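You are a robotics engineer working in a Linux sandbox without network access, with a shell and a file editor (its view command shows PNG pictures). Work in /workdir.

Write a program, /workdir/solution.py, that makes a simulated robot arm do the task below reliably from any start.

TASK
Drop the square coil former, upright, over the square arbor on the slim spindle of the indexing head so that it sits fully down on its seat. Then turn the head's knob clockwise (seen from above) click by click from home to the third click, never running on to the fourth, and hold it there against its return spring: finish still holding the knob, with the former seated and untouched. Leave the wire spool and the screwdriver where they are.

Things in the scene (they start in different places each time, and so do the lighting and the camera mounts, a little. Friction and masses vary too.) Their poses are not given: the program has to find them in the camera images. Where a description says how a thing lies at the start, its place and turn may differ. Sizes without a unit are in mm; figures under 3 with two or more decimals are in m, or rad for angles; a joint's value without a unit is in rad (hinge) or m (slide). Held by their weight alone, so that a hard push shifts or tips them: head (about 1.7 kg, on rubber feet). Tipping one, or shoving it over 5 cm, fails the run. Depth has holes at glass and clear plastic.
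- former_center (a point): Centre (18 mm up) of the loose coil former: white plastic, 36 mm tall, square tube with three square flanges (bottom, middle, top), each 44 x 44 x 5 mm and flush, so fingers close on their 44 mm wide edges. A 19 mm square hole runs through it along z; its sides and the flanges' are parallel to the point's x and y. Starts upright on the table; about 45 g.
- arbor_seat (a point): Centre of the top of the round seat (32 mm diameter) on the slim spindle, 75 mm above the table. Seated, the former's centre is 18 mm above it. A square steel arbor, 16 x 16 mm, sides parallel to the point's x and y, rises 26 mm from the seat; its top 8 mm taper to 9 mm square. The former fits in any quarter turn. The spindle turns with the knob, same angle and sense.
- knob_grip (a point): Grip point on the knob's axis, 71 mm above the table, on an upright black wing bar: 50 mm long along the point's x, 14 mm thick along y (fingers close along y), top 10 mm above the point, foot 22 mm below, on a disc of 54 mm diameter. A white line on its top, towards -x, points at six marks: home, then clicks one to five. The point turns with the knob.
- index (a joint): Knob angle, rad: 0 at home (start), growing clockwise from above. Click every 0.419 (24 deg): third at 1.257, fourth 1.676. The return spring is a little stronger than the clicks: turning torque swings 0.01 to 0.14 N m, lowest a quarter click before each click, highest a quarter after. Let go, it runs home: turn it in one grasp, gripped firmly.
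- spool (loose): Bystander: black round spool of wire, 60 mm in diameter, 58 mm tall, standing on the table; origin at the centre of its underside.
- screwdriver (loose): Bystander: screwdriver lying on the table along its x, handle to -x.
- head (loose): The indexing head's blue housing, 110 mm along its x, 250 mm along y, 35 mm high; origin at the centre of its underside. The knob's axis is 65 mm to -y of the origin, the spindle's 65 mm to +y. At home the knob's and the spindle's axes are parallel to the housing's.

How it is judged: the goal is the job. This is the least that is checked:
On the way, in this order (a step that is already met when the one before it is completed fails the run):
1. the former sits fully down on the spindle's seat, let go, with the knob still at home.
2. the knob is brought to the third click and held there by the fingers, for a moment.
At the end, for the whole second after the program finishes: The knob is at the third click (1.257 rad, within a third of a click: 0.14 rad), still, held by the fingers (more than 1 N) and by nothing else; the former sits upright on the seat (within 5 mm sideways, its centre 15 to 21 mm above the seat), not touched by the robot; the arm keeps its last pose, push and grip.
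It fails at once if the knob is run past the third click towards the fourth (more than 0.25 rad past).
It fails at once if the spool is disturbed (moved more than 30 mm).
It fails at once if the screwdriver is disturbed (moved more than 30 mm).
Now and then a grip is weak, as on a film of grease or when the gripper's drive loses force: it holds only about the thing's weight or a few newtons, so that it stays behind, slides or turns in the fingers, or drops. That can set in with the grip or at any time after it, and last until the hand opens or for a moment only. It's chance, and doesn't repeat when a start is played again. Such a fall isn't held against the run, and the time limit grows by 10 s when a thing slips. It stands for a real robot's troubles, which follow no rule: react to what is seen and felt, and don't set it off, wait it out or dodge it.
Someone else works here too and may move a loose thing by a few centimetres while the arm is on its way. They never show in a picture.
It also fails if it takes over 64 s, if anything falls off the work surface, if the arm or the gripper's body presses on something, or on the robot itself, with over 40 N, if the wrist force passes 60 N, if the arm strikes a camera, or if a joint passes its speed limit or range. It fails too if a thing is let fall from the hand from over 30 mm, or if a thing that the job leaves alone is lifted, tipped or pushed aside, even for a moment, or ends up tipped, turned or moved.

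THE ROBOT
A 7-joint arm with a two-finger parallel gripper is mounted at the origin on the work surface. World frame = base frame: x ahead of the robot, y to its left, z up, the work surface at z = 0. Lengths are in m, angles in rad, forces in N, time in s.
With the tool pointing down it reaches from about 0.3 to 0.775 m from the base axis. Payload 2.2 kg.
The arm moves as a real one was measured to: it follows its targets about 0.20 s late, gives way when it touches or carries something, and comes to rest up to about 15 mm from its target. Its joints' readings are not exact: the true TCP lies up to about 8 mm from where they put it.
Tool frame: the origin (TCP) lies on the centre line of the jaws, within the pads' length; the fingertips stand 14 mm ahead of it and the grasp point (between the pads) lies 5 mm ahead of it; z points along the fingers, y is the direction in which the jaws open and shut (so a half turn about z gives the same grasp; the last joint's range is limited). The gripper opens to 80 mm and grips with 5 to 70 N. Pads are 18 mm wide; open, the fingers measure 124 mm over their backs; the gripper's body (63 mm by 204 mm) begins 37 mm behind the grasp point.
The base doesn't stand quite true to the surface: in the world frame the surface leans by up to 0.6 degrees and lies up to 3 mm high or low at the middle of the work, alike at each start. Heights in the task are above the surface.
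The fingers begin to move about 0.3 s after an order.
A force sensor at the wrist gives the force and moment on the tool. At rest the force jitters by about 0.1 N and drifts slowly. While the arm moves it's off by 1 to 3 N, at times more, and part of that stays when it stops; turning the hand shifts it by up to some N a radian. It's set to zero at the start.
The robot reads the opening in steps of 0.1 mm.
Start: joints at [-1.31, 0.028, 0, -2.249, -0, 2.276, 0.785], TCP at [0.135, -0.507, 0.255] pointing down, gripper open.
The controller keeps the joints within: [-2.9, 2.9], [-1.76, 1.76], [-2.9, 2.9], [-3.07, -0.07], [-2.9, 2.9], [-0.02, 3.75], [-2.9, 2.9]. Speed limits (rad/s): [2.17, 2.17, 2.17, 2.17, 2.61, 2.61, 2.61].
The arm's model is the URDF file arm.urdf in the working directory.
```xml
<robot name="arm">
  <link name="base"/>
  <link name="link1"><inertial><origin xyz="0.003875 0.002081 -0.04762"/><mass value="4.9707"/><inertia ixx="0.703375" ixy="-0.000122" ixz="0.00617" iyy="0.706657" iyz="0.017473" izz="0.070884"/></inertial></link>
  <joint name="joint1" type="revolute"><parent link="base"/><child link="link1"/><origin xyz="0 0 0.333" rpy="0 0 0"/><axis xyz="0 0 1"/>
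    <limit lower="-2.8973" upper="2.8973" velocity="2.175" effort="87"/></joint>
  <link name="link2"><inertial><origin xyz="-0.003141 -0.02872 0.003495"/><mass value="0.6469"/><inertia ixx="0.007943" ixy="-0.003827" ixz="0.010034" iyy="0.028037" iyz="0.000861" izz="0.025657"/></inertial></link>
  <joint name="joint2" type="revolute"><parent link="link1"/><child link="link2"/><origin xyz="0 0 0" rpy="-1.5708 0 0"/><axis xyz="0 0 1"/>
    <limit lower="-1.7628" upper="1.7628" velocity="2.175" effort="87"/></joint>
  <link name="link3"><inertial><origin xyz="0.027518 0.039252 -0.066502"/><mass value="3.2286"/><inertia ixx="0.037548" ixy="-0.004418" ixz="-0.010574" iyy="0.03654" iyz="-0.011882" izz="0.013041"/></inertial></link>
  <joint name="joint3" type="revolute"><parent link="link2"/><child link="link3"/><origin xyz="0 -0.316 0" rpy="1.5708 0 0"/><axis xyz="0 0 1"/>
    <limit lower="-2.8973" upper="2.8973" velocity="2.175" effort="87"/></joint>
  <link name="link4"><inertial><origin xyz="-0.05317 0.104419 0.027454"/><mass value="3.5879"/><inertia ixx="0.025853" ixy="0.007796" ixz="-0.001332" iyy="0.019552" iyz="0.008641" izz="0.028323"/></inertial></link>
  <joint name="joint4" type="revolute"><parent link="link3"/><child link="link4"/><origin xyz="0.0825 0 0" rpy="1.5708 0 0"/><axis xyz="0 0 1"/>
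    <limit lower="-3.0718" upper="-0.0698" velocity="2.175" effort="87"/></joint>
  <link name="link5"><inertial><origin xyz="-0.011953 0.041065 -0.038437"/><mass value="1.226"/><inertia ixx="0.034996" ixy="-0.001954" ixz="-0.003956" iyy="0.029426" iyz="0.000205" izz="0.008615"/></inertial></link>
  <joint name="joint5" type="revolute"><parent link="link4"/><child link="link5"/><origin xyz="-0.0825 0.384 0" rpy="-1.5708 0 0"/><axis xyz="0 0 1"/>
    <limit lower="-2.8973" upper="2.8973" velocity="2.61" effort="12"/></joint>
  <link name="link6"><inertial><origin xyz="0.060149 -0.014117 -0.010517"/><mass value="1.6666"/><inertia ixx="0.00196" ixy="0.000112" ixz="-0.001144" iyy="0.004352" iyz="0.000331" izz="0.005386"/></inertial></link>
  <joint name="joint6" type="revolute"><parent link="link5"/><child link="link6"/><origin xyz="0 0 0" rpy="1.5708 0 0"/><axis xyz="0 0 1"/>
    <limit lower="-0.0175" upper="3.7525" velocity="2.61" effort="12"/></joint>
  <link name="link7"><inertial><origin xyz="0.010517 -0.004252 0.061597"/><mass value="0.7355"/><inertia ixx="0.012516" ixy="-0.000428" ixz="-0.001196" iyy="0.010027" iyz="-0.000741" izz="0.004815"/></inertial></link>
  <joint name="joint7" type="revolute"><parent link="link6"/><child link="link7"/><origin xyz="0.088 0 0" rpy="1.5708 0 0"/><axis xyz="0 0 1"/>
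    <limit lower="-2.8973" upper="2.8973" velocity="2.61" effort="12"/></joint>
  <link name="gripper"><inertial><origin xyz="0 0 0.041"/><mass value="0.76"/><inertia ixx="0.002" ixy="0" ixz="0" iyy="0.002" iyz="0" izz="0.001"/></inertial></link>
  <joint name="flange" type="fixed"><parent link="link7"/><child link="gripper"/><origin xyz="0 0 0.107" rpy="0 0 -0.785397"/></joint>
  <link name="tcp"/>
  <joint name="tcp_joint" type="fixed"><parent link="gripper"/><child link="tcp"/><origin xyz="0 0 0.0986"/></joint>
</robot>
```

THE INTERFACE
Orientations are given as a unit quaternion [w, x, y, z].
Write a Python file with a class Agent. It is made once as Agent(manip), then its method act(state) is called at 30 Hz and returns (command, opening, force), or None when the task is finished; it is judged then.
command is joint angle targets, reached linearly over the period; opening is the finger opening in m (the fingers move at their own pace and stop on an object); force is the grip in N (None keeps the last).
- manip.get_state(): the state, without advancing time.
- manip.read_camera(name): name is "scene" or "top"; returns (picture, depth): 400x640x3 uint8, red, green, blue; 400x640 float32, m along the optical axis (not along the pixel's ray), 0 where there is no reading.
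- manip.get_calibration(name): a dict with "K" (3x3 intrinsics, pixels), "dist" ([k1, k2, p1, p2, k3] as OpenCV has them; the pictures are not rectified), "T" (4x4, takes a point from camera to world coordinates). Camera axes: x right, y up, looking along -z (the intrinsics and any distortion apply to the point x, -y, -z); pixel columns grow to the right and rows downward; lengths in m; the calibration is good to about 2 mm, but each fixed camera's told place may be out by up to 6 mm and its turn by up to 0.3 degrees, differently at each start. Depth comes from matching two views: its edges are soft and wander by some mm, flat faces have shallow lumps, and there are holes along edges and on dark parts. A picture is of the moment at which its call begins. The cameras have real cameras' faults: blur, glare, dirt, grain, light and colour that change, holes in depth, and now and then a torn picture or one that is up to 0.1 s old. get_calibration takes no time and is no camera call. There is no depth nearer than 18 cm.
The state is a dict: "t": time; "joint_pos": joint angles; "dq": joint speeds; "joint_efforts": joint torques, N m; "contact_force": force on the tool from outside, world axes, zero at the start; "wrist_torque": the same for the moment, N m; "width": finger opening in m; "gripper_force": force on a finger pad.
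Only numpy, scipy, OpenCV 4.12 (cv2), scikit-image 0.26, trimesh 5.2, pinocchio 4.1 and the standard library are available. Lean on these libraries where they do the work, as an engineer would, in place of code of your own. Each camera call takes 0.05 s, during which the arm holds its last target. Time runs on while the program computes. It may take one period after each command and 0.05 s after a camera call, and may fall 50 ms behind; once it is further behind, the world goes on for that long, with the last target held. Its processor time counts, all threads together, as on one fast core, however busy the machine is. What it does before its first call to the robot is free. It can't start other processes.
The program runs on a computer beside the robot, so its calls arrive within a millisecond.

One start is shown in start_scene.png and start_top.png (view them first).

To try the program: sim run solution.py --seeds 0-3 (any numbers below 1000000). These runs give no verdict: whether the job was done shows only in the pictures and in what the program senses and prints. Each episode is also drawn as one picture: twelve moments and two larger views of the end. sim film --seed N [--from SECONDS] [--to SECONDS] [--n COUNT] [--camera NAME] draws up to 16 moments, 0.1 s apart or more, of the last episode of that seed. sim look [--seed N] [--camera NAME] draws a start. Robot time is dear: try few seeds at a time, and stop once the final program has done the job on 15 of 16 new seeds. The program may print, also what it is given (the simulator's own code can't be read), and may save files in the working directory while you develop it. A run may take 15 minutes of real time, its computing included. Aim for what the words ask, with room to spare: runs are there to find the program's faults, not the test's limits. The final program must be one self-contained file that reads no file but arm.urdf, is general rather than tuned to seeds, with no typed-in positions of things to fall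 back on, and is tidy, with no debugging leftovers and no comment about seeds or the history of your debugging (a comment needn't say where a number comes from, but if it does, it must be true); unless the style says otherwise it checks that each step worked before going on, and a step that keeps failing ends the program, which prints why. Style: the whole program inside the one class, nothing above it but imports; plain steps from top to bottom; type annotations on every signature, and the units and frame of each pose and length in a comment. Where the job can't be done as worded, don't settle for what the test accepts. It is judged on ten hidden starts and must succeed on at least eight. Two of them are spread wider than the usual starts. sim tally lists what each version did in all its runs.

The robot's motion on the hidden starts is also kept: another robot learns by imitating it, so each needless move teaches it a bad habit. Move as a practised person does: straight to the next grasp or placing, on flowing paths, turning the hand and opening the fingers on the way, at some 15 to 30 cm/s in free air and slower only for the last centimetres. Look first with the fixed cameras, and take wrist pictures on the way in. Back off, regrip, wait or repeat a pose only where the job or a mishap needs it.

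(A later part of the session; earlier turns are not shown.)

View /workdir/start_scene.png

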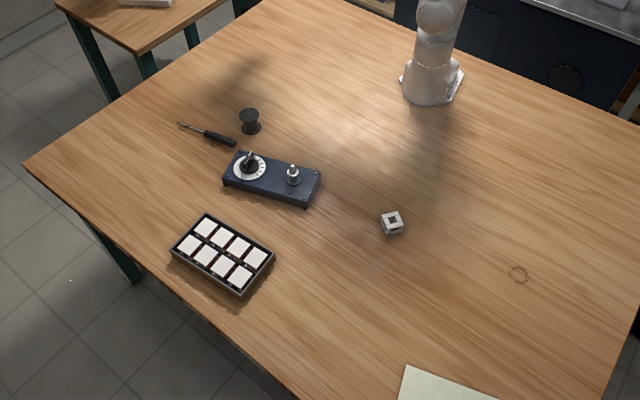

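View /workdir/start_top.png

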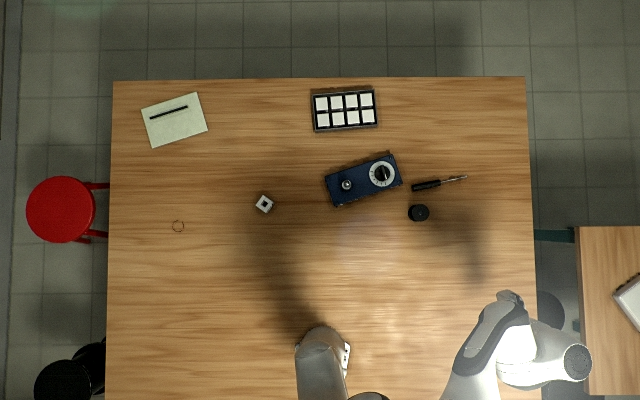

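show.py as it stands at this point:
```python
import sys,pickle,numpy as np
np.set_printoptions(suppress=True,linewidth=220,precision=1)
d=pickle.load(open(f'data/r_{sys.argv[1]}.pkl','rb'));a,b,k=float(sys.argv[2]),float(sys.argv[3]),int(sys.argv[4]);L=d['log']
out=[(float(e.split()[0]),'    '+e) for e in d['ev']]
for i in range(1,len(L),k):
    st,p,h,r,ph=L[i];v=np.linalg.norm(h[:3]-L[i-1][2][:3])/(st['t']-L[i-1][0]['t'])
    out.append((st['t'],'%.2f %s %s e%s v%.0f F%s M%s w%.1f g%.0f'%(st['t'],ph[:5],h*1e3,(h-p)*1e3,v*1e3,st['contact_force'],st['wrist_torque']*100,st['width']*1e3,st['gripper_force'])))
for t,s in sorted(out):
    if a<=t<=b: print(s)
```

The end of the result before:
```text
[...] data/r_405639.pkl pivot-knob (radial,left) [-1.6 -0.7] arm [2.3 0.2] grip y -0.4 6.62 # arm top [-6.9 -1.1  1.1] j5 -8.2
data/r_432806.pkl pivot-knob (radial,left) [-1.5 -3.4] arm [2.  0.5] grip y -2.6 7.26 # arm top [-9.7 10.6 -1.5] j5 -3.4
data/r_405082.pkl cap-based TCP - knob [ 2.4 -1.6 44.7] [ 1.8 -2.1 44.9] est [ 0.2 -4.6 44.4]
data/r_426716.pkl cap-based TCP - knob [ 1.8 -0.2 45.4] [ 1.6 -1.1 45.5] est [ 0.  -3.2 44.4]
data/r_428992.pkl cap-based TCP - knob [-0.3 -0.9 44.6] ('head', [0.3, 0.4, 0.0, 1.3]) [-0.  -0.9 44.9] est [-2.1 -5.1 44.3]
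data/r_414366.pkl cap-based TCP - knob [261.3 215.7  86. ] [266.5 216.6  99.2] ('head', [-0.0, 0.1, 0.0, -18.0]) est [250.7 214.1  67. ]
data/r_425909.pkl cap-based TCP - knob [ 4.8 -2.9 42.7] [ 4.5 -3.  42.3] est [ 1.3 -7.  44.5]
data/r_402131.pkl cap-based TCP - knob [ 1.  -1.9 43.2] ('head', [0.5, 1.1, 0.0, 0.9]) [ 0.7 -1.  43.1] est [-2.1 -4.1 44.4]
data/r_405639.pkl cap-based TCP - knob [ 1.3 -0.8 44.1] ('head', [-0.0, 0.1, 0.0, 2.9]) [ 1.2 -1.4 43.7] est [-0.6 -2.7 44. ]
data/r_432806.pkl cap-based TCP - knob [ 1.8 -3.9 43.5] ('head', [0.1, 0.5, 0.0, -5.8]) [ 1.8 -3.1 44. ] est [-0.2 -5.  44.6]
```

```bash
cd /workdir; python show.py 414366 4.0 10.6 2 | cut -c1-170; python show.py 425909 10.7 15 4| cut -c1-170; python show.py 426716 14 15 4 | tail -3; sim film --seed 12 --from 5 --to 10.5 --n 12
```

```text
    4.05 # arm scene [-4.7  6.9  0.6]
    4.05 # match scene [604.7 274.7  36.  196.3] 0.84
4.08 pick_ [594.5 262.9 151.8 120. ] e[-1.2 -0.3 -0.4 -2.2] v151 F[0.9 1.7 0.7] M[16.5 -0.4 -3.3] w80.0 g0
4.15 pick_ [598.2 269.2 147.6 131.7] e[-1.2 -0.2 -1.1 -2. ] v121 F[1.4 0.6 0.1] M[19.9 -8.1 -2.3] w80.0 g0
    4.23 # arm top [-3.6  7.1  0.4]
    4.23 # match top [646.7 226.7  36.  196.3] 0.23
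4.27 pick_ [602.5 276.2 135.5 141.1] e[-1.1 -0.1 -1.9 -1.9] v123 F[0.7 0.5 0.5] M[14.7  1.7 -5.4] w80.0 g0
4.33 pick_ [603.  276.5 126.5 142.3] e[-1.  -0.3 -2.2 -1.7] v140 F[ 1.   0.2 -0.6] M[ 9.7  6.  -4.7] w80.0 g0
    4.42 # arm scene [-4.4  6.7  0.6]
    4.42 # match scene [604.7 274.7  36.  196.3] 0.88
4.45 pick_ [603.3 276.4 108.8 142.9] e[-0.7 -0.3 -1.6 -1.2] v156 F[ 1.4 -0.5  0.8] M[ 9.5  2.6 -3.9] w80.0 g0
4.52 pick_ [603.1 276.4  98.6 143.2] e[-0.7 -0.1 -1.3 -0.9] v152 F[ 1.1 -1.3  0.5] M[ 7.3  3.9 -3.4] w80.0 g0
    4.60 # arm scene [-4.2  6.6  0.4]
    4.60 # match scene [604.7 274.7  36.  196.3] 0.82
4.63 pick_ [603.  276.2  80.9 143.4] e[-0.5  0.4 -0.4 -0.7] v155 F[ 0.8 -1.  -0.1] M[10.1  2.6 -4.3] w80.0 g0
4.70 pick_ [602.7 275.9  70.5 143.3] e[-0.4  0.6 -0.2 -0.8] v155 F[ 1.4 -1.   0.3] M[ 5.3  7.2 -3.6] w80.0 g0
4.77 pick_ [602.7 275.6  60.4 143. ] e[-0.3  0.6  0.3 -1.1] v150 F[1.8 0.2 0. ] M[ 6.2  7.5 -4.9] w80.0 g0
4.83 pick_ [602.7 275.3  50.9 142.7] e[-0.1  0.5  0.7 -1.4] v138 F[ 0.7 -1.1  0.2] M[ 7.6  7.4 -4.9] w80.0 g0
4.90 pick_ [602.8 275.2  42.9 142.4] e[ 0.   0.5  0.9 -1.6] v114 F[ 0.8 -0.5 -0.7] M[ 6.8  6.2 -5.2] w80.0 g0
4.97 pick_ [602.9 275.1  36.8 142.3] e[ 0.1  0.4  0.8 -1.8] v83 F[ 0.9 -0.9 -0.1] M[ 6.9  8.5 -4.7] w80.0 g0
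5.03 pick_ [603.  275.1  32.8 142.3] e[ 0.2  0.4  0.6 -1.8] v53 F[ 0.9 -0.6 -0.4] M[ 7.7  6.3 -3.4] w80.0 g0
5.10 pick_ [602.9 275.1  30.6 142.2] e[ 0.2  0.4  0.2 -1.9] v27 F[ 0.8 -0.9 -0.4] M[ 7.6  4.5 -4.4] w80.0 g0
5.17 pick_ [602.7 274.9  29.9 142.1] e[-0.   0.2 -0.1 -2. ] v7 F[ 0.6 -0.7 -0.3] M[ 6.1 10.9 -5.4] w80.0 g0
5.23 pick_ [602.7 274.8  29.9 142. ] e[ 0.   0.1 -0.1 -2.1] v1 F[ 0.9 -0.6  0.3] M[ 6.9  5.4 -4. ] w80.0 g0
5.30 pick_ [602.8 274.7  29.9 141.8] e[ 0.1  0.  -0.1 -2.3] v2 F[ 1.  -0.7  0.5] M[ 8.5  4.8 -3.8] w76.6 g0
5.37 pick_ [602.8 274.6  29.9 141.6] e[ 0.1 -0.1 -0.1 -2.5] v2 F[ 0.9 -0.7 -0. ] M[ 8.   6.3 -2.5] w70.8 g0
5.43 pick_ [602.9 274.5  29.9 141.4] e[ 0.2 -0.3 -0.1 -2.7] v2 F[ 0.7 -0.9 -0.1] M[ 5.6  7.9 -3.5] w64.3 g0
5.50 pick_ [603.  274.3  29.9 141.2] e[ 0.2 -0.4 -0.1 -2.9] v2 F[ 1.  -0.9 -0.1] M[ 8.3  5.9 -6. ] w57.7 g0
5.57 pick_ [603.  274.3  29.9 141. ] e[ 0.3 -0.5 -0.1 -3.1] v1 F[ 1.  -0.6  0.4] M[ 7.5  8.1 -3. ] w51.0 g0
5.63 pick_ [603.  274.2  29.9 141. ] e[ 0.3 -0.5 -0.1 -3.1] v1 F[ 1.2 -0.5  0.2] M[10.6  3.4 -6.4] w44.3 g0
5.70 pick_ [603.  274.2  29.9 140.9] e[ 0.3 -0.5 -0.1 -3.1] v0 F[ 1.  -0.6  0.6] M[ 9.6 10.1 -4.5] w43.5 g30
5.77 carry [603.  274.2  29.9 141. ] e[ 0.3 -0.5 -0.1 -3.1] v0 F[ 0.8 -0.7  0.6] M[ 7.   8.  -4.1] w43.5 g30
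    5.77 pick ok [ -0.2   0.  -29.9]
5.83 carry [603.  274.2  29.9 140.9] e[ 0.3 -0.5 -0.1 -3.1] v0 F[ 1.2 -0.9  0.9] M[ 3.5  2.3 -2.4] w43.5 g30
5.90 carry [603.  274.2  29.9 141.2] e[ 0.3 -0.5 -0.1 -2.9] v1 F[ 1.1 -0.7  0.1] M[ 9.4  5.6 -4.4] w43.9 g4
5.97 carry [603.3 274.3  30.4 141.7] e[ 0.6 -0.4 -0.2 -2.4] v14 F[ 1.  -0.9 -0.8] M[ 5.  10.8 -4.6] w44.0 g3
6.03 carry [603.9 274.5  32.8 142.4] e[ 1.2 -0.2 -0.4 -1.7] v46 F[ 0.9 -0.7 -1.2] M[ 5.3  7.6 -3.4] w44.0 g3
6.10 carry [604.5 274.8  37.8 143.3] e[ 1.8  0.1 -0.7 -0.8] v87 F[ 1.3 -1.1 -0.4] M[ 8.6  8.2 -4.9] w44.0 g3
6.17 carry [605.  275.   46.  144.4] e[ 2.3  0.3 -1.   0.3] v134 F[ 0.7 -0.8 -0.7] M[ 4.4  7.1 -3.4] w44.0 g3
    6.23 carry FAIL 
6.23 put_b [605.3 275.1  57.3 145.3] e[ 2.5  0.3 -2.1  1.1] v182 F[ 0.4 -0.7 -0.7] M[ 4.9  7.  -3.5] w37.4 g0
6.30 put_b [605.5 275.3  71.5 146.1] e[ 2.8  0.6 -1.1  2. ] v222 F[ 0.3 -0.5 -0.5] M[ 7.   5.8 -3.1] w24.1 g0
6.37 put_b [605.4 275.4  87.  146.5] e[ 2.7  0.7 -1.3  2.5] v233 F[ 1.4 -1.4 -0.2] M[ 7.9  5.3 -5.6] w10.7 g0
6.43 put_b [604.8 275.2 101.  146.6] e[ 2.1  0.6 -1.5  2.6] v199 F[ 1.  -1.2  0.3] M[ 6.3  5.7 -4.4] w2.6 g0
6.50 put_b [603.8 274.9 111.  146.5] e[ 1.1  0.3 -1.5  2.6] v133 F[ 0.8 -1.2  1.5] M[ 6.5  6.6 -3.4] w0.7 g0
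6.57 put_b [602.9 274.4 116.4 146.3] e[ 0.2 -0.1 -0.9  2.4] v66 F[ 0.2 -1.   0.9] M[ 5.5  8.6 -3.2] w0.5 g0
6.63 put_b [602.9 274.3 118.5 146.1] e[ 0.2 -0.2  0.2  2.2] v24 F[ 1.1 -1.   0.7] M[ 7.3  6.3 -5.2] w0.5 g0
6.70 put_b [603.2 274.4 119.8 145.9] e[ 0.6 -0.2  1.2  2. ] v21 F[ 0.9 -0.8 -0.2] M[ 8.7  4.2 -4. ] w0.5 g0
6.77 put_b [603.4 274.3 122.5 145.7] e[ 0.7 -0.3  1.6  1.8] v51 F[ 1.3 -0.7 -0.3] M[ 7.2  4.8 -5.3] w0.5 g0
6.83 put_b [603.5 274.3 128.  145.6] e[ 0.8 -0.3  1.7  1.7] v93 F[ 0.8 -0.8 -0.9] M[ 7.9  5.2 -4.6] w0.5 g0
6.90 put_b [603.5 274.4 135.9 145.6] e[ 0.9 -0.2  1.2  1.7] v125 F[ 1.   0.3 -0. ] M[ 6.5  5.4 -2.2] w0.5 g0
6.97 put_b [603.4 274.3 144.6 145.7] e[ 0.7 -0.3  0.2  1.7] v130 F[2.1 0.3 0.7] M[ 6.2  6.4 -6.3] w0.5 g0
7.03 put_b [603.  274.1 152.2 145.7] e[ 0.3 -0.4 -0.9  1.7] v106 F[ 1.7 -0.6  0.4] M[ 7.3  6.7 -2.6] w0.5 g0
7.10 put_b [602.5 273.9 156.8 145.7] e[-0.2 -0.7 -1.8  1.7] v57 F[ 1.1 -0.6  1.6] M[ 7.6  6.9 -4.4] w0.5 g0
7.17 put_b [602.3 273.8 157.5 145.7] e[-0.4 -0.8 -2.   1.8] v6 F[ 0.  -1.2  0.7] M[-0.1 17.2 -3.6] w0.5 g0
7.23 put_b [601.9 273.7 154.9 145.7] e[-0.9 -1.  -1.5  1.8] v47 F[ 0.7 -1.   0.5] M[ 6.5  7.  -2.3] w0.5 g0
7.30 put_b [601.8 273.7 151.1 145.8] e[-1.1 -1.  -0.3  1.9] v59 F[ 0.7 -1.3  0.5] M[ 5.7  6.1 -4.1] w0.5 g0
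7.37 put_b [601.8 273.8 146.8 145.9] e[-1.1 -1.   0.8  1.9] v67 F[ 1.  -1.1  0.5] M[ 7.5  5.5 -4.1] w0.5 g0
7.43 put_b [601.9 273.9 141.5 146. ] e[-1.  -0.8  1.4  2. ] v84 F[ 1.5 -1.8  1.2] M[ 9.3  4.7 -5.9] w0.5 g0
7.50 put_b [602.1 274.1 134.8 146.1] e[-0.9 -0.7  1.7  2.2] v107 F[ 1.5 -0.8  0.9] M[ 8.   7.  -6.2] w0.5 g0
7.57 put_b [602.2 274.3 126.9 146.2] e[-0.8 -0.5  1.7  2.3] v121 F[ 1.7 -0.9  0.7] M[ 7.6  5.7 -4.8] w0.5 g0
7.63 put_b [602.1 274.3 118.4 146.3] e[-0.8 -0.4  1.3  2.4] v128 F[ 0.9 -0.9  1.2] M[ 8.2  5.1 -4.6] w0.5 g0
7.70 put_b [601.9 274.3 109.8 146.4] e[-1.  -0.4  0.7  2.5] v130 F[ 1.7 -0.7  0.6] M[ 8.5  4.8 -4.4] w0.5 g0
7.77 put_b [601.5 274.2 101.1 146.4] e[-1.4 -0.5  0.   2.5] v130 F[ 1.5 -0.9  0.3] M[ 8.   6.1 -3.9] w0.5 g0
7.83 put_b [601.2 274.1  92.7 146.3] e[-1.7 -0.7 -0.5  2.4] v126 F[ 1.1 -0.9  0.1] M[ 7.4  6.2 -5.2] w0.5 g0
7.90 put_b [601.1 274.   84.5 146.2] e[-1.8 -0.8 -0.6  2.3] v121 F[ 1.1 -0.9 -0.2] M[ 7.4  6.7 -3.9] w0.5 g0
7.97 put_b [601.3 274.   76.7 146.1] e[-1.7 -0.7 -0.5  2.2] v116 F[ 0.7 -0.4  0.4] M[ 6.1  6.8 -5.6] w0.5 g0
8.03 put_b [601.6 274.1  69.  146. ] e[-1.3 -0.6 -0.1  2.1] v114 F[ 1.  -1.1 -0.4] M[ 8.   5.5 -5. ] w0.5 g0
8.10 put_b [601.9 274.3  61.4 145.9] e[-1.  -0.5  0.3  2. ] v114 F[ 0.2 -0.7  0.2] M[ 7.1  4.3 -4.4] w0.5 g0
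8.17 put_b [602.3 274.4  53.8 145.9] e[-0.6 -0.3  0.7  1.9] v114 F[ 0.9 -0.4 -0.5] M[ 5.7  7.5 -2.5] w0.5 g0
8.23 put_b [603.8 275.1  51.3 145.8] e[0.9 0.3 5.8 1.9] v41 F[1.8 0.6 1.6] M[ 30.1   1.5 -12.7] w0.5 g0
8.30 put_b [605.  275.5  51.2 145.7] e[ 2.1  0.8 12.2  1.8] v17 F[-1.1 -1.8  7.7] M[-17.   48.4  -7.1] w0.5 g4
8.37 put_b [605.5 275.7  51.  145.7] e[ 2.5  1.  18.8  1.8] v5 F[-2.7 -2.5 12.7] M[-40.8  83.   -5.1] w0.5 g6
8.43 put_b [605.4 275.7  50.8 145.7] e[ 2.5  1.  19.5  1.8] v4 F[-3.9 -3.1 17.8] M[-58.4 108.6  -5.8] w0.5 g9
8.50 put_b [605.4 275.7  50.8 145.7] e[ 2.5  1.  20.8  1.8] v0 F[-4.2 -3.  18.1] M[-60.1 112.8  -5.6] w0.5 g9
8.57 put_b [605.4 275.7  50.8 145.7] e[ 2.5  1.  21.   1.8] v1 F[-4.2 -3.  18.7] M[-62.9 116.5  -7.3] w0.5 g9
8.63 put_b [605.4 275.7  50.7 145.7] e[ 2.4  1.  20.9  1.8] v1 F[-4.3 -3.2 20.1] M[-66.1 118.6  -8.3] w0.5 g10
8.70 put_b [605.2 277.   50.7 147. ] e[ 2.2  2.2 20.9  3.1] v31 F[-3.5  1.2 20.3] M[ 33.1 101.9  -7.8] w3.8 g10
8.77 put_b [604.7 279.7  50.7 149.8] e[ 1.8  4.9 20.9  5.8] v41 F[-3.7  2.5 21.9] M[ 41.3 108.5 -10.5] w9.7 g11
8.83 put_b [604.3 282.4  50.8 152.5] e[ 1.4  7.6 21.   8.6] v42 F[-3.9  4.  23.1] M[ 77.1 115.  -10.6] w16.1 g11
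8.90 put_b [603.9 285.2  51.1 155.4] e[ 1.  10.4 21.2 11.4] v42 F[-4.1  4.9 21.8] M[100.3 102.2 -10.1] w22.7 g11
8.97 put_b [604.  286.7  51.3 156.6] e[ 1.  12.  21.5 12.7] v16 F[-7.   3.7 27.3] M[ 44.7 164.4 -17.7] w29.4 g13
9.03 put_b [604.5 286.8  51.9 154.6] e[ 1.5 12.  22.  10.7] v13 F[-7.9  1.9 27.9] M[ -3.3 191.5 -23.2] w36.0 g14
9.10 put_b [605.5 284.8  52.2 150.9] e[ 2.6 10.1 22.4  7. ] v44 F[-8.4 -1.4 27.1] M[-79.9 202.8 -30.1] w42.8 g13
9.17 put_b [607.5 279.3  51.2 144.8] e[ 4.6  4.6 21.4  0.9] v106 F[-0.5 -3.3 13. ] M[-78.8  45.5 -11.8] w49.5 g6
9.23 put_b [609.  271.7  45.2 136.1] e[ 6.1 -3.1 15.4 -7.8] v163 F[ 1.7 -1.9  2.3] M[-6.6 -0.3 -4.8] w56.1 g0
9.30 put_b [608.5 266.   34.3 129.5] e[  5.5  -8.8   4.4 -14.5] v189 F[ 1.7 -1.5 -0.8] M[-5.   4.1 -5.6] w62.8 g0
9.37 put_b [608.2 264.5  27.6 126.9] e[  5.3 -10.2  -2.3 -17. ] v35 F[1.4 0.2 6.5] M[-15.2 -19.2  15.6] w69.4 g3
    9.40 put  
9.43 find_ [608.8 266.8  27.9 129. ] e[  5.9  -7.9  -1.9 -14.9] v33 F[-2.3 -0.7 10.6] M[-34.4  61.  -10.3] w76.0 g6
9.50 find_ [608.6 269.3  28.1 132. ] e[  5.6  -5.5  -1.7 -11.9] v33 F[ 1.  -1.9  5.6] M[-45.4   5.2  -5.8] w79.0 g3
9.57 find_ [608.2 270.6  28.2 134.1] e[ 5.3 -4.1 -1.8 -9.9] v19 F[ 1.4 -1.6  2.4] M[-20.8   1.5  -3.4] w79.8 g1
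9.63 find_ [607.8 271.8  28.4 135.8] e[ 4.9 -3.  -3.1 -8.1] v19 F[ 1.3 -1.1  0.3] M[ 4.2  6.6 -4.5] w79.9 g0
9.70 find_ [607.1 273.1  29.5 137.8] e[ 4.2 -1.6 -5.9 -6.2] v33 F[ 1.3 -1.3 -1.4] M[ 5.2  7.8 -2.6] w80.0 g0
9.77 find_ [606.7 274.5  33.5 139.7] e[ 3.8 -0.2 -9.  -4.2] v76 F[ 0.8 -0.9 -2.3] M[ 9.9 11.5 -4.2] w80.0 g0
9.83 find_ [607.  275.9  41.6 141.3] e[  4.1   1.2 -11.3  -2.6] v140 F[ 0.9 -0.3 -1.9] M[ 8.6 12.1 -5.6] w80.0 g1
9.90 find_ [607.9 277.   54.1 142.3] e[  5.    2.3 -12.   -1.6] v206 F[ 1.1 -1.2 -1.9] M[10.7  6.4 -4.9] w80.0 g1
9.97 find_ [608.8 277.7  70.4 142.7] e[  5.9   2.9 -11.2  -1.3] v256 F[ 1.9 -0.9 -1.1] M[10.7  6.1 -4.5] w80.0 g1
10.03 find_ [609.2 277.7  88.6 142.9] e[ 6.3  2.9 -9.4 -1. ] v276 F[ 1.7 -1.3  0.1] M[11.2  5.3 -3.6] w80.0 g1
10.10 find_ [608.7 277.1 106.4 143. ] e[ 5.7  2.4 -7.4 -0.9] v262 F[ 1.6 -0.8 -0.7] M[ 7.5  5.9 -4.2] w80.0 g1
10.17 find_ [607.5 276.4 122.2 143.1] e[ 4.6  1.6 -5.2 -0.9] v228 F[ 1. -1. -0.] M[ 7.2  9.7 -3.9] w80.0 g1
10.23 find_ [606.5 275.8 135.1 142.9] e[ 3.6  1.  -3.1 -1. ] v183 F[ 1.4 -1.4 -0.3] M[ 6.7  8.1 -4.4] w80.0 g1
10.30 find_ [605.9 275.4 144.6 142.8] e[ 3.   0.7 -1.  -1.1] v130 F[ 1.7 -1.2 -0. ] M[ 7.8  8.1 -5.4] w80.0 g1
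10.37 find_ [605.4 275.3 150.5 142.9] e[ 2.4  0.5  0.5 -1. ] v74 F[ 0.9 -0.9  0.7] M[ 9.7  4.8 -5. ] w80.0 g1
    10.45 # match scene [ 489.1 -145.8   39.     0. ] 0.66
    10.45 # match scene [826.   8.  36.   0.] 0.72
    10.45 find ok 
    10.58 # match scene [882.3   6.3  36.    0. ] 0.72
    10.58 FORMER MOVED [58.  -1.4  0.  -4.7] hand rel [-221.8  268.   115.5]
10.58 pick_ [602.5 274.3 151.5 143.5] e[-0.2 -0.7 -0.5  1.3] v20 F[ 1.1 -0.9 -0.8] M[ 9.1  6.5 -6.2] w80.0 g1
10.74 reach [ 514.9 -259.1  109.9  260.2] e[-1.  -0.7 -0.1  0.4] v111 F[ 1.2  0.5 -0.5] M[ 0.6  2.2 -1.4] w45.1 g0
10.88 turn_ [ 515.7 -259.5   95.7  260.2] e[-0.3 -1.1  1.1  0.4] v99 F[ 0.9  0.7 -0.5] M[ 0.1  5.5 -2.4] w45.0 g0
    10.88 reach ok 
11.01 turn_ [ 516.1 -259.7   86.4  260.3] e[ 0.1 -1.3  1.3  0.4] v51 F[ 1.2  0.7 -0.2] M[ 2.7  3.  -0.7] w45.0 g0
11.14 turn_ [ 515.7 -259.5   83.6  260.3] e[-0.2 -1.1  0.6  0.4] v6 F[ 0.4  0.3 -0.3] M[ 1.4  6.  -1.7] w45.0 g0
11.28 turn_ [ 515.7 -259.5   83.6  260.3] e[-0.2 -1.1  0.6  0.4] v0 F[0.7 0.3 0.1] M[ 0.3  1.5 -1.5] w38.9 g0
11.41 turn_ [ 515.7 -259.5   83.6  260.3] e[-0.2 -1.1  0.6  0.4] v0 F[0.5 0.3 0.1] M[ 1.   3.8 -1.6] w26.0 g0
11.54 turn_ [ 515.8 -259.7   83.6  260.1] e[-0.1 -1.3  0.6  0.3] v6 F[ 1.6 -3.  -4.1] M[-63.6 -27.4   5.9] w13.6 g60
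11.68 turn_ [ 515.8 -259.8   83.6  259.7] e[-0.2 -1.4  0.6 -0.2] v0 F[ 1.9 -1.4 -2.3] M[-38.6 -28.    4.1] w13.6 g60
11.81 turn_ [ 515.8 -259.8   83.6  258.4] e[-0.2 -1.4  0.6 -0.1] v0 F[ 2.1 -1.5 -2.3] M[-46.8 -26.6   6.8] w13.6 g60
11.94 turn_ [ 515.8 -259.9   83.6  219.7] e[-0.2 -1.4  0.6  0.9] v3 F[ 2.7 -2.5 -3.5] M[-74.4 -49.   12.5] w13.6 g60
12.07 turn_ [ 515.9 -260.5   83.6  109. ] e[-0.  -1.6  0.6  3.1] v5 F[ 1.8 -2.8 -2.8] M[-66.8 -41.9  13.7] w13.6 g60
12.21 turn_ [ 515.9 -261.2   83.6  -36.5] e[ 0.1 -1.8  0.6  2.1] v5 F[ 2.6 -2.8 -3.3] M[-76.4 -44.6   2.1] w13.6 g60
12.34 turn_ [ 515.9 -261.7   83.6 -134.7] e[ 0.1 -1.9  0.6 -0.2] v2 F[ 2.3 -3.1 -3.3] M[-85.3 -49.9   1.2] w13.6 g60
12.47 turn_ [ 515.8 -261.8   83.6 -163.5] e[ 0.1 -2.   0.6 -1.3] v1 F[ 2.5 -3.5 -3.5] M[-84.1 -51.3   6.4] w13.6 g60
12.61 turn_ [ 515.8 -262.    83.6 -211.3] e[-0.  -2.2  0.6  0.8] v3 F[ 2.5 -3.5 -3.3] M[-84.  -56.1  14.1] w13.6 g60
12.74 turn_ [ 515.6 -262.6   83.6 -330.9] e[-0.2 -2.8  0.6  3.1] v5 F[ 3.1 -3.5 -4. ] M[-92.5 -55.6  12.6] w13.6 g60
12.88 turn_ [ 515.4 -263.2   83.6 -474.7] e[-0.4 -3.4  0.6  1.1] v5 F[ 2.8 -4.  -3.6] M[-103.5  -54.4    2.1] w13.6 g60
13.01 turn_ [ 515.2 -263.6   83.6 -562. ] e[-0.6 -3.8  0.6 -1.1] v2 F[ 1.4 -4.1 -3.6] M[-106.6  -45.7    4.4] w13.6 g60
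13.14 turn_ [ 515.1 -263.7   83.6 -586.3] e[-0.7 -3.9  0.6 -2.1] v1 F[ 1.6 -4.1 -3.2] M[-102.   -43.3   12. ] w13.6 g60
13.28 turn_ [ 515.  -263.9   83.6 -644.2] e[-0.8 -4.1  0.6  0.4] v3 F[ 0.8 -4.  -3. ] M[-97.8 -29.3  17.4] w13.6 g60
13.41 turn_ [ 514.7 -264.5   83.6 -772. ] e[-1.1 -4.7  0.6  2.2] v5 F[-2.4 -3.5 -1.6] M[-78.   25.4  13.2] w13.6 g60
13.54 turn_ [ 514.3 -265.    83.5 -911.8] e[-1.5 -5.2  0.5 -0.1] v4 F[-5.3 -2.2  2.6] M[-52.4 100.6   6.6] w13.6 g60
13.68 turn_ [ 514.1 -265.2   83.5 -987.4] e[-1.7 -5.4  0.5 -1.7] v2 F[-6.4 -2.   4.2] M[-47.4 123.1   9.2] w13.6 g60
13.81 turn_ [ 514.  -265.2   83.5 -998.6] e[-1.8 -5.4  0.5 -1.5] v0 F[-6.4 -1.7  4.2] M[-47.4 121.8  13.9] w13.6 g60
13.94 turn_ [ 514.  -265.2   83.5 -998.6] e[-1.8 -5.4  0.5 -1.5] v0 F[-6.3 -1.7  4.3] M[-45.9 122.2  13.1] w13.6 g60
14.07 turn_ [ 514.  -265.2   83.5 -998.6] e[-1.8 -5.4  0.5 -1.5] v0 F[-6.3 -1.8  4.2] M[-46.1 120.6  13.6] w13.6 g60
    14.21 end w 13.6 F [-6.4 -1.8  4.2]
    14.21 turn ok 
    14.31 # match top [ 486.6 -130.8  111.   589. ] 0.75
    14.25 end w 13.6 F [-5.4 -1.6  4.3]
    14.25 turn ok 
    14.35 # match top [550.4  38.2 111.  392.7] 0.59
picture: /workdir/pics/part_0_12.png
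```

View /workdir/pics/part_0_12.png

```bash
cd /workdir; sed -n '/def job/,/places and grips/p' solution.py
```

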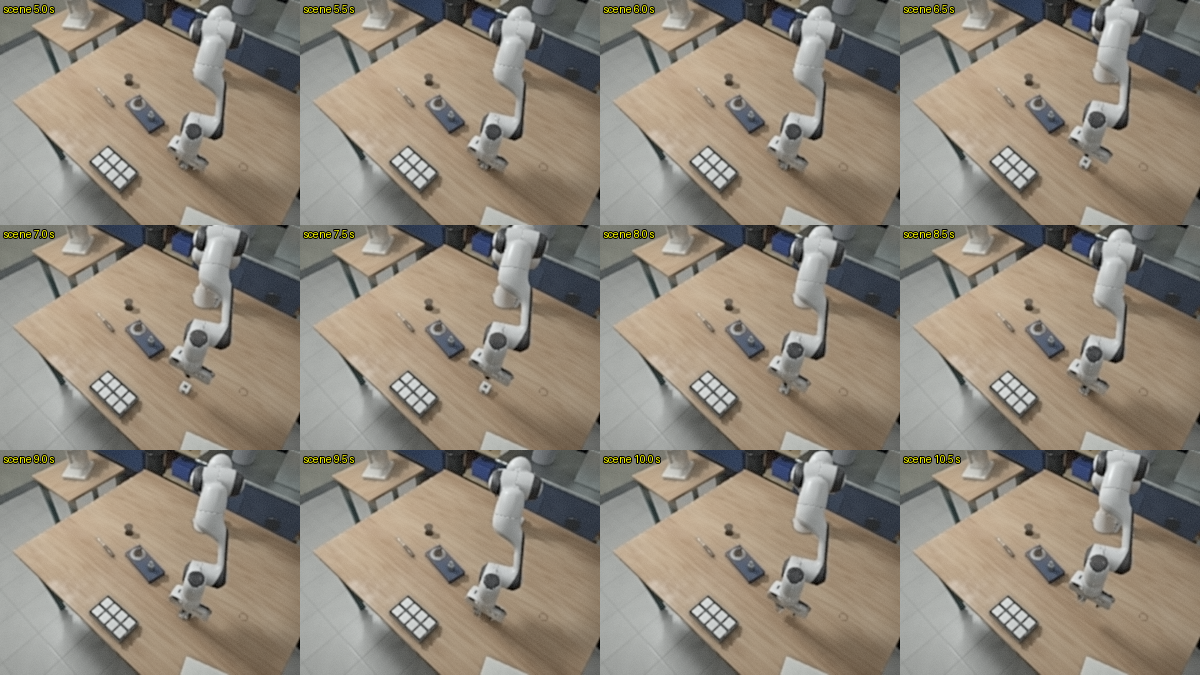

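```text
    def job(self) -> Generator[None, None, str]:
        """The whole task; returns the words to finish with."""
        if not any(self.survey() for _ in range(self.TRIES)):
            return "Stopped: the cameras do not show both the former and the indexing head."

        for _ in range(self.TRIES):
            placed = self.is_seated() or (
                (yield from self.pick_former())
                and (yield from self.carry_former())
                and (yield from self.seat_former()))
            if placed and (yield from self.reach_knob()):
                break
            if self.holds(2 * self.FORMER_HALF, 0.02):
                yield from self.put_back()
            if not (yield from self.find_again()):
                return "Stopped: the former is no longer to be seen standing upright."
        else:
            return "Stopped: the former could not be seated on the arbor."

        for _ in range(self.TRIES):
            if (yield from self.turn_knob()):
                return "Done: the former is seated and the knob is held at the third click."
            yield from self.return_knob()
        return "Stopped: the knob keeps slipping in the fingers."

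    def survey(self) -> bool:
        """Set up the table frame, and find the head and the former."""
        self.cameras.clear()
        views = [self.snap("top"), self.snap("scene")]
        heads = [self.find_head(view, self.MIDDLE, self.WORK_AREA) for view in views]
        formers = [self.find_former(view, self.MIDDLE, self.WORK_AREA, 0.0) for view in views]
        shared = [(a[:3], b[:3]) for a, b in (heads, formers)
                  if a is not None and b is not None and np.linalg.norm((a - b)[:3]) < 0.03]
        if not shared or any(a is None and b is None for a, b in (heads, formers)):
            return False

        # Turn and shift the scene camera to agree with the top one on what both have found.
        top, scene = self.cameras["top"], self.cameras["scene"]
        span, scene_span = np.subtract(shared[-1], shared[0])
        yaw = np.arctan2(np.cross(scene_span, span)[2], scene_span @ span)
        turn = self.spin(yaw)
        shift = shared[0][0] - turn @ shared[0][1]
        scene.eye, scene.axes, scene.rays = turn @ scene.eye + shift, turn @ scene.axes, scene.rays @ turn.T
        points = scene.eye + scene.rays * ((views[1].height - scene.eye[2]) / scene.rays[..., 2])[..., None]
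        self.clutter = points[(points[..., 2] > 0.012) & (points[..., 2] < 0.12)]

        def merge(from_top: np.ndarray | None, from_scene: np.ndarray | None, period: float) -> np.ndarray:
            if from_scene is None:
                return from_top
            pose = np.r_[turn @ from_scene[:3] + shift, from_scene[3] + yaw]
            gap = np.zeros(4) if from_top is None else from_top - pose
            return pose + np.r_[gap[:3], self.wrap(gap[3], period)] / 2

        self.head, self.former = merge(*heads, 2 * np.pi), merge(*formers, np.pi / 2)
        self.clutter = self.clutter[np.linalg.norm((self.clutter - self.former[:3])[:, :2], axis=1) > 0.045]
        level = pin.exp3(-(top.lean + scene.lean) / 2)
        self.base = pin.SE3(level, self.MIDDLE - level @ self.MIDDLE)
        self.origin = self.hand()
        return len(shared) == sum(a is not None and b is not None for a, b in (heads, formers))

    def pick_former(self) -> Generator[None, None, bool]:
        """Come down on the former, following it if it is moved, and close on its flanges."""
        self.opening, self.grip, self.compliant = 0.08, 30.0, False
        for _ in range(self.TRIES):
            aim = self.former.copy()
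            grasp = np.r_[aim[:2], aim[2] - self.FORMER_HEIGHT + self.FORMER_GRIP_Z, self.grasp_yaw()]
            over_z = np.clip(self.goal()[2], aim[2] + 0.05, self.TRAVEL_Z)
            self.go(np.r_[grasp[:2], over_z, grasp[3]], overlap=np.inf)
            self.go(grasp, speed=0.16, overlap=0.4 if over_z > aim[2] + 0.08 else 0.1)

            def moved() -> bool:
                return np.linalg.norm((self.former - aim)[:2]) > 0.004

            yield from self.follow(2.4, ("scene",), self.see_former, moved, every=0.9)
            yield from self.follow(1.3, ("top", "scene"), self.see_former_and_arm, moved)
            yield from self.follow(0.45, ("scene", "top", "scene"), self.see_former_and_arm, moved, every=0.15)
            if not moved():
                break
            self.brake()
        else:
            return False

        if not (yield from self.follow(0.15, stop=self.pressed(8.0))):
            self.brake()
            return False
        yield from self.close()

        # The jaws centre the former along their own axis only.
        hand = self.hand()
        underside = self.former[:3] - self.FORMER_HEIGHT * self.UP
        self.in_hand = self.spin(hand[3]).T @ (underside - hand[:3]) * [1, 0, 1]
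        return self.holds(2 * self.FORMER_HALF, 0.003)

    def carry_former(self) -> Generator[None, None, bool]:
        """Lift the former and bring it over the arbor, following the head if it is moved."""
        self.go(np.r_[self.goal()[:2], self.TRAVEL_Z, self.goal()[3]], speed=0.24)
        overlap = 0.55
        for _ in range(self.TRIES):
            aim = self.spindle()
            yaws = self.usable_yaws(aim, self.head[3], np.pi / 2)
            yaw = min(yaws, key=lambda y: abs(y - self.goal()[3]) + 1.5 * abs(y - self.knob()[3]))
            over = aim - self.spin(yaw) @ self.in_hand
            self.go(np.r_[over[:2], self.TRAVEL_Z, yaw], overlap=overlap)

            def upset() -> bool:
                return (np.linalg.norm(self.spindle() - aim) > 0.001
                        or not self.holds(2 * self.FORMER_HALF, 0.003))

            yield from self.follow(1.2, stop=upset)
            if (yield from self.follow(0.15, ("scene", "top"), self.see_head_and_arm, upset)):
                return True
            self.brake()
            overlap = np.inf
            if not self.holds(2 * self.FORMER_HALF, 0.003):
                break
        return False

    def seat_former(self) -> Generator[None, None, bool]:
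        """Lower the former to the seat; if it lands on the arbor's tip, feel for the hole."""
        seated = np.r_[self.goal()[:2], self.SEAT_Z - self.in_hand[2] - 0.005, self.goal()[3]]
        on_tip_z = self.TIP_Z - self.in_hand[2]
        for _ in range(self.TRIES):
            self.go(seated, speed=0.045, overlap=0.15)
            yield from self.follow(stop=lambda: self.hand()[2] < on_tip_z + 0.003)
            self.compliant = True
            yield from self.follow(-self.DELAY, stop=self.pressed(7.0))
            self.brake()
            if self.hand()[2] < on_tip_z - 0.007:
                return True

            loaded = yield from self.feel()
            self.go(np.r_[seated[:2], self.hand()[2] + 0.01, seated[3]], speed=0.08)
            yield from self.follow()
            self.compliant = False
            load = loaded - (yield from self.feel())
            # The moment, about the last joint 0.2056 m above the TCP, tells on which side the tip is.
            moment = load[3:] - np.cross((self.in_hand[2] - 0.2056) * self.UP, load[:3])
            touch = np.cross(self.UP, moment) / max(load[2], 1.0) - self.spin(seated[3]) @ self.in_hand
            seated[:2] += 0.0045 * touch[:2] / np.linalg.norm(touch[:2])
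            self.go(np.r_[seated[:2], self.goal()[2], seated[3]])
        return False

    def reach_knob(self) -> Generator[None, None, bool]:
        """Let go of the former and swing over to the knob, checking on the way that it is seated."""
        self.opening = 0.066
        if self.state["width"] < 0.06:
            self.see_head(self.snap("top"))
        yield from self.wait(1.5, lambda: self.state["width"] > 0.05)
        self.compliant = False
        knob = self.knob()
        self.go(np.r_[self.goal()[:2], self.TRAVEL_Z, self.goal()[3]])
        self.go(np.r_[knob[:2], self.TRAVEL_Z, knob[3]], overlap=0.3)
        self.go(knob, speed=0.12, overlap=0.3)
        self.former = None
        yield from self.follow(1.0)
        self.opening = 0.045
        yield from self.follow(0.6, ("scene",), self.see_seated, self.is_seated, every=0.1)
        return self.is_seated() and (yield from self.follow(0.2, stop=self.pressed(8.0)))

    def turn_knob(self) -> Generator[None, None, bool]:
        """Grip the wing bar and turn it three clicks; a bar that lags pries the jaws apart."""
        self.grip, self.compliant = 60.0, True
        yield from self.close()
        firm_at = self.state["t"]

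        def firm() -> bool:
            return self.holds(self.BAR_THICKNESS, 0.001) and self.state["gripper_force"] > self.grip / 3

        def slipped() -> bool:
            nonlocal firm_at
            firm_at = self.state["t"] if firm() else firm_at
            return self.state["t"] > firm_at + 0.25

        if not firm():
            return False
        axis = np.r_[self.hand()[:2], self.KNOB_GRIP_Z]
        for click in (1, 2, 3):
            self.go(np.r_[axis, self.knob()[3] - click * self.CLICK], overlap=0.1)
        held = yield from self.follow(-0.5, stop=slipped)
        yield from self.wait(0.25, lambda: slipped() or firm())
        return held and firm() and abs(self.wrap(self.hand()[3] - self.goal()[3], 2 * np.pi)) < 0.06

    # ---------------------------------------------------------------- after a mishap

    def put_back(self) -> Generator[None, None, None]:
        """Stand a former that will not go on where it was picked up, to grip it afresh."""
        self.compliant = False
        yaw = self.goal()[3]
        place = self.former[:3] - self.FORMER_HEIGHT * self.UP - self.spin(yaw) @ self.in_hand
        if self.hand()[2] > place[2] + 0.01:
            self.go(np.r_[self.goal()[:2], self.TRAVEL_Z + 0.01, yaw])
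            self.go(np.r_[place[:2], self.TRAVEL_Z, yaw], overlap=0.2)
            self.go(np.r_[place, yaw], speed=0.12, overlap=0.3)
            yield from self.follow(0.8)
            yield from self.follow(stop=self.pressed(4.0))
        self.brake()
        self.opening = 0.08
        yield from self.wait(1.5, lambda: self.state["width"] > 0.07)

    def find_again(self) -> Generator[None, None, bool]:
        """Look for the former: first with the hand raised, then with it drawn out of the way."""
        self.brake()
        self.opening, self.compliant = 0.08, False
        here = self.goal()
        drawn_in = here[:2] * 0.35 / np.linalg.norm(here[:2])
        for place in (np.r_[here[:2], self.TRAVEL_Z], np.r_[drawn_in, 0.25]):
            self.go(np.r_[place, here[3]], overlap=np.inf)
            yield from self.follow()
            for name in ("scene", "top"):
                view = self.snap(name)
                self.see_head(view)
                for floor in (0.0, self.SEAT_Z, self.HOUSING_Z):
                    self.former = self.find_former(view, self.MIDDLE, self.WORK_AREA, floor)
                    if self.former is not None:
                        return True
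        return False

    def return_knob(self) -> Generator[None, None, None]:
        """Take the knob back home and open the hand, for a fresh grip."""
        self.brake()
        self.go(np.r_[self.goal()[:3], self.knob()[3]])
        yield from self.follow(0.2)
        self.opening = 0.04
        yield from self.wait(1.5, lambda: self.state["width"] > 0.035)

    # ---------------------------------------------------------------- places and grips
```

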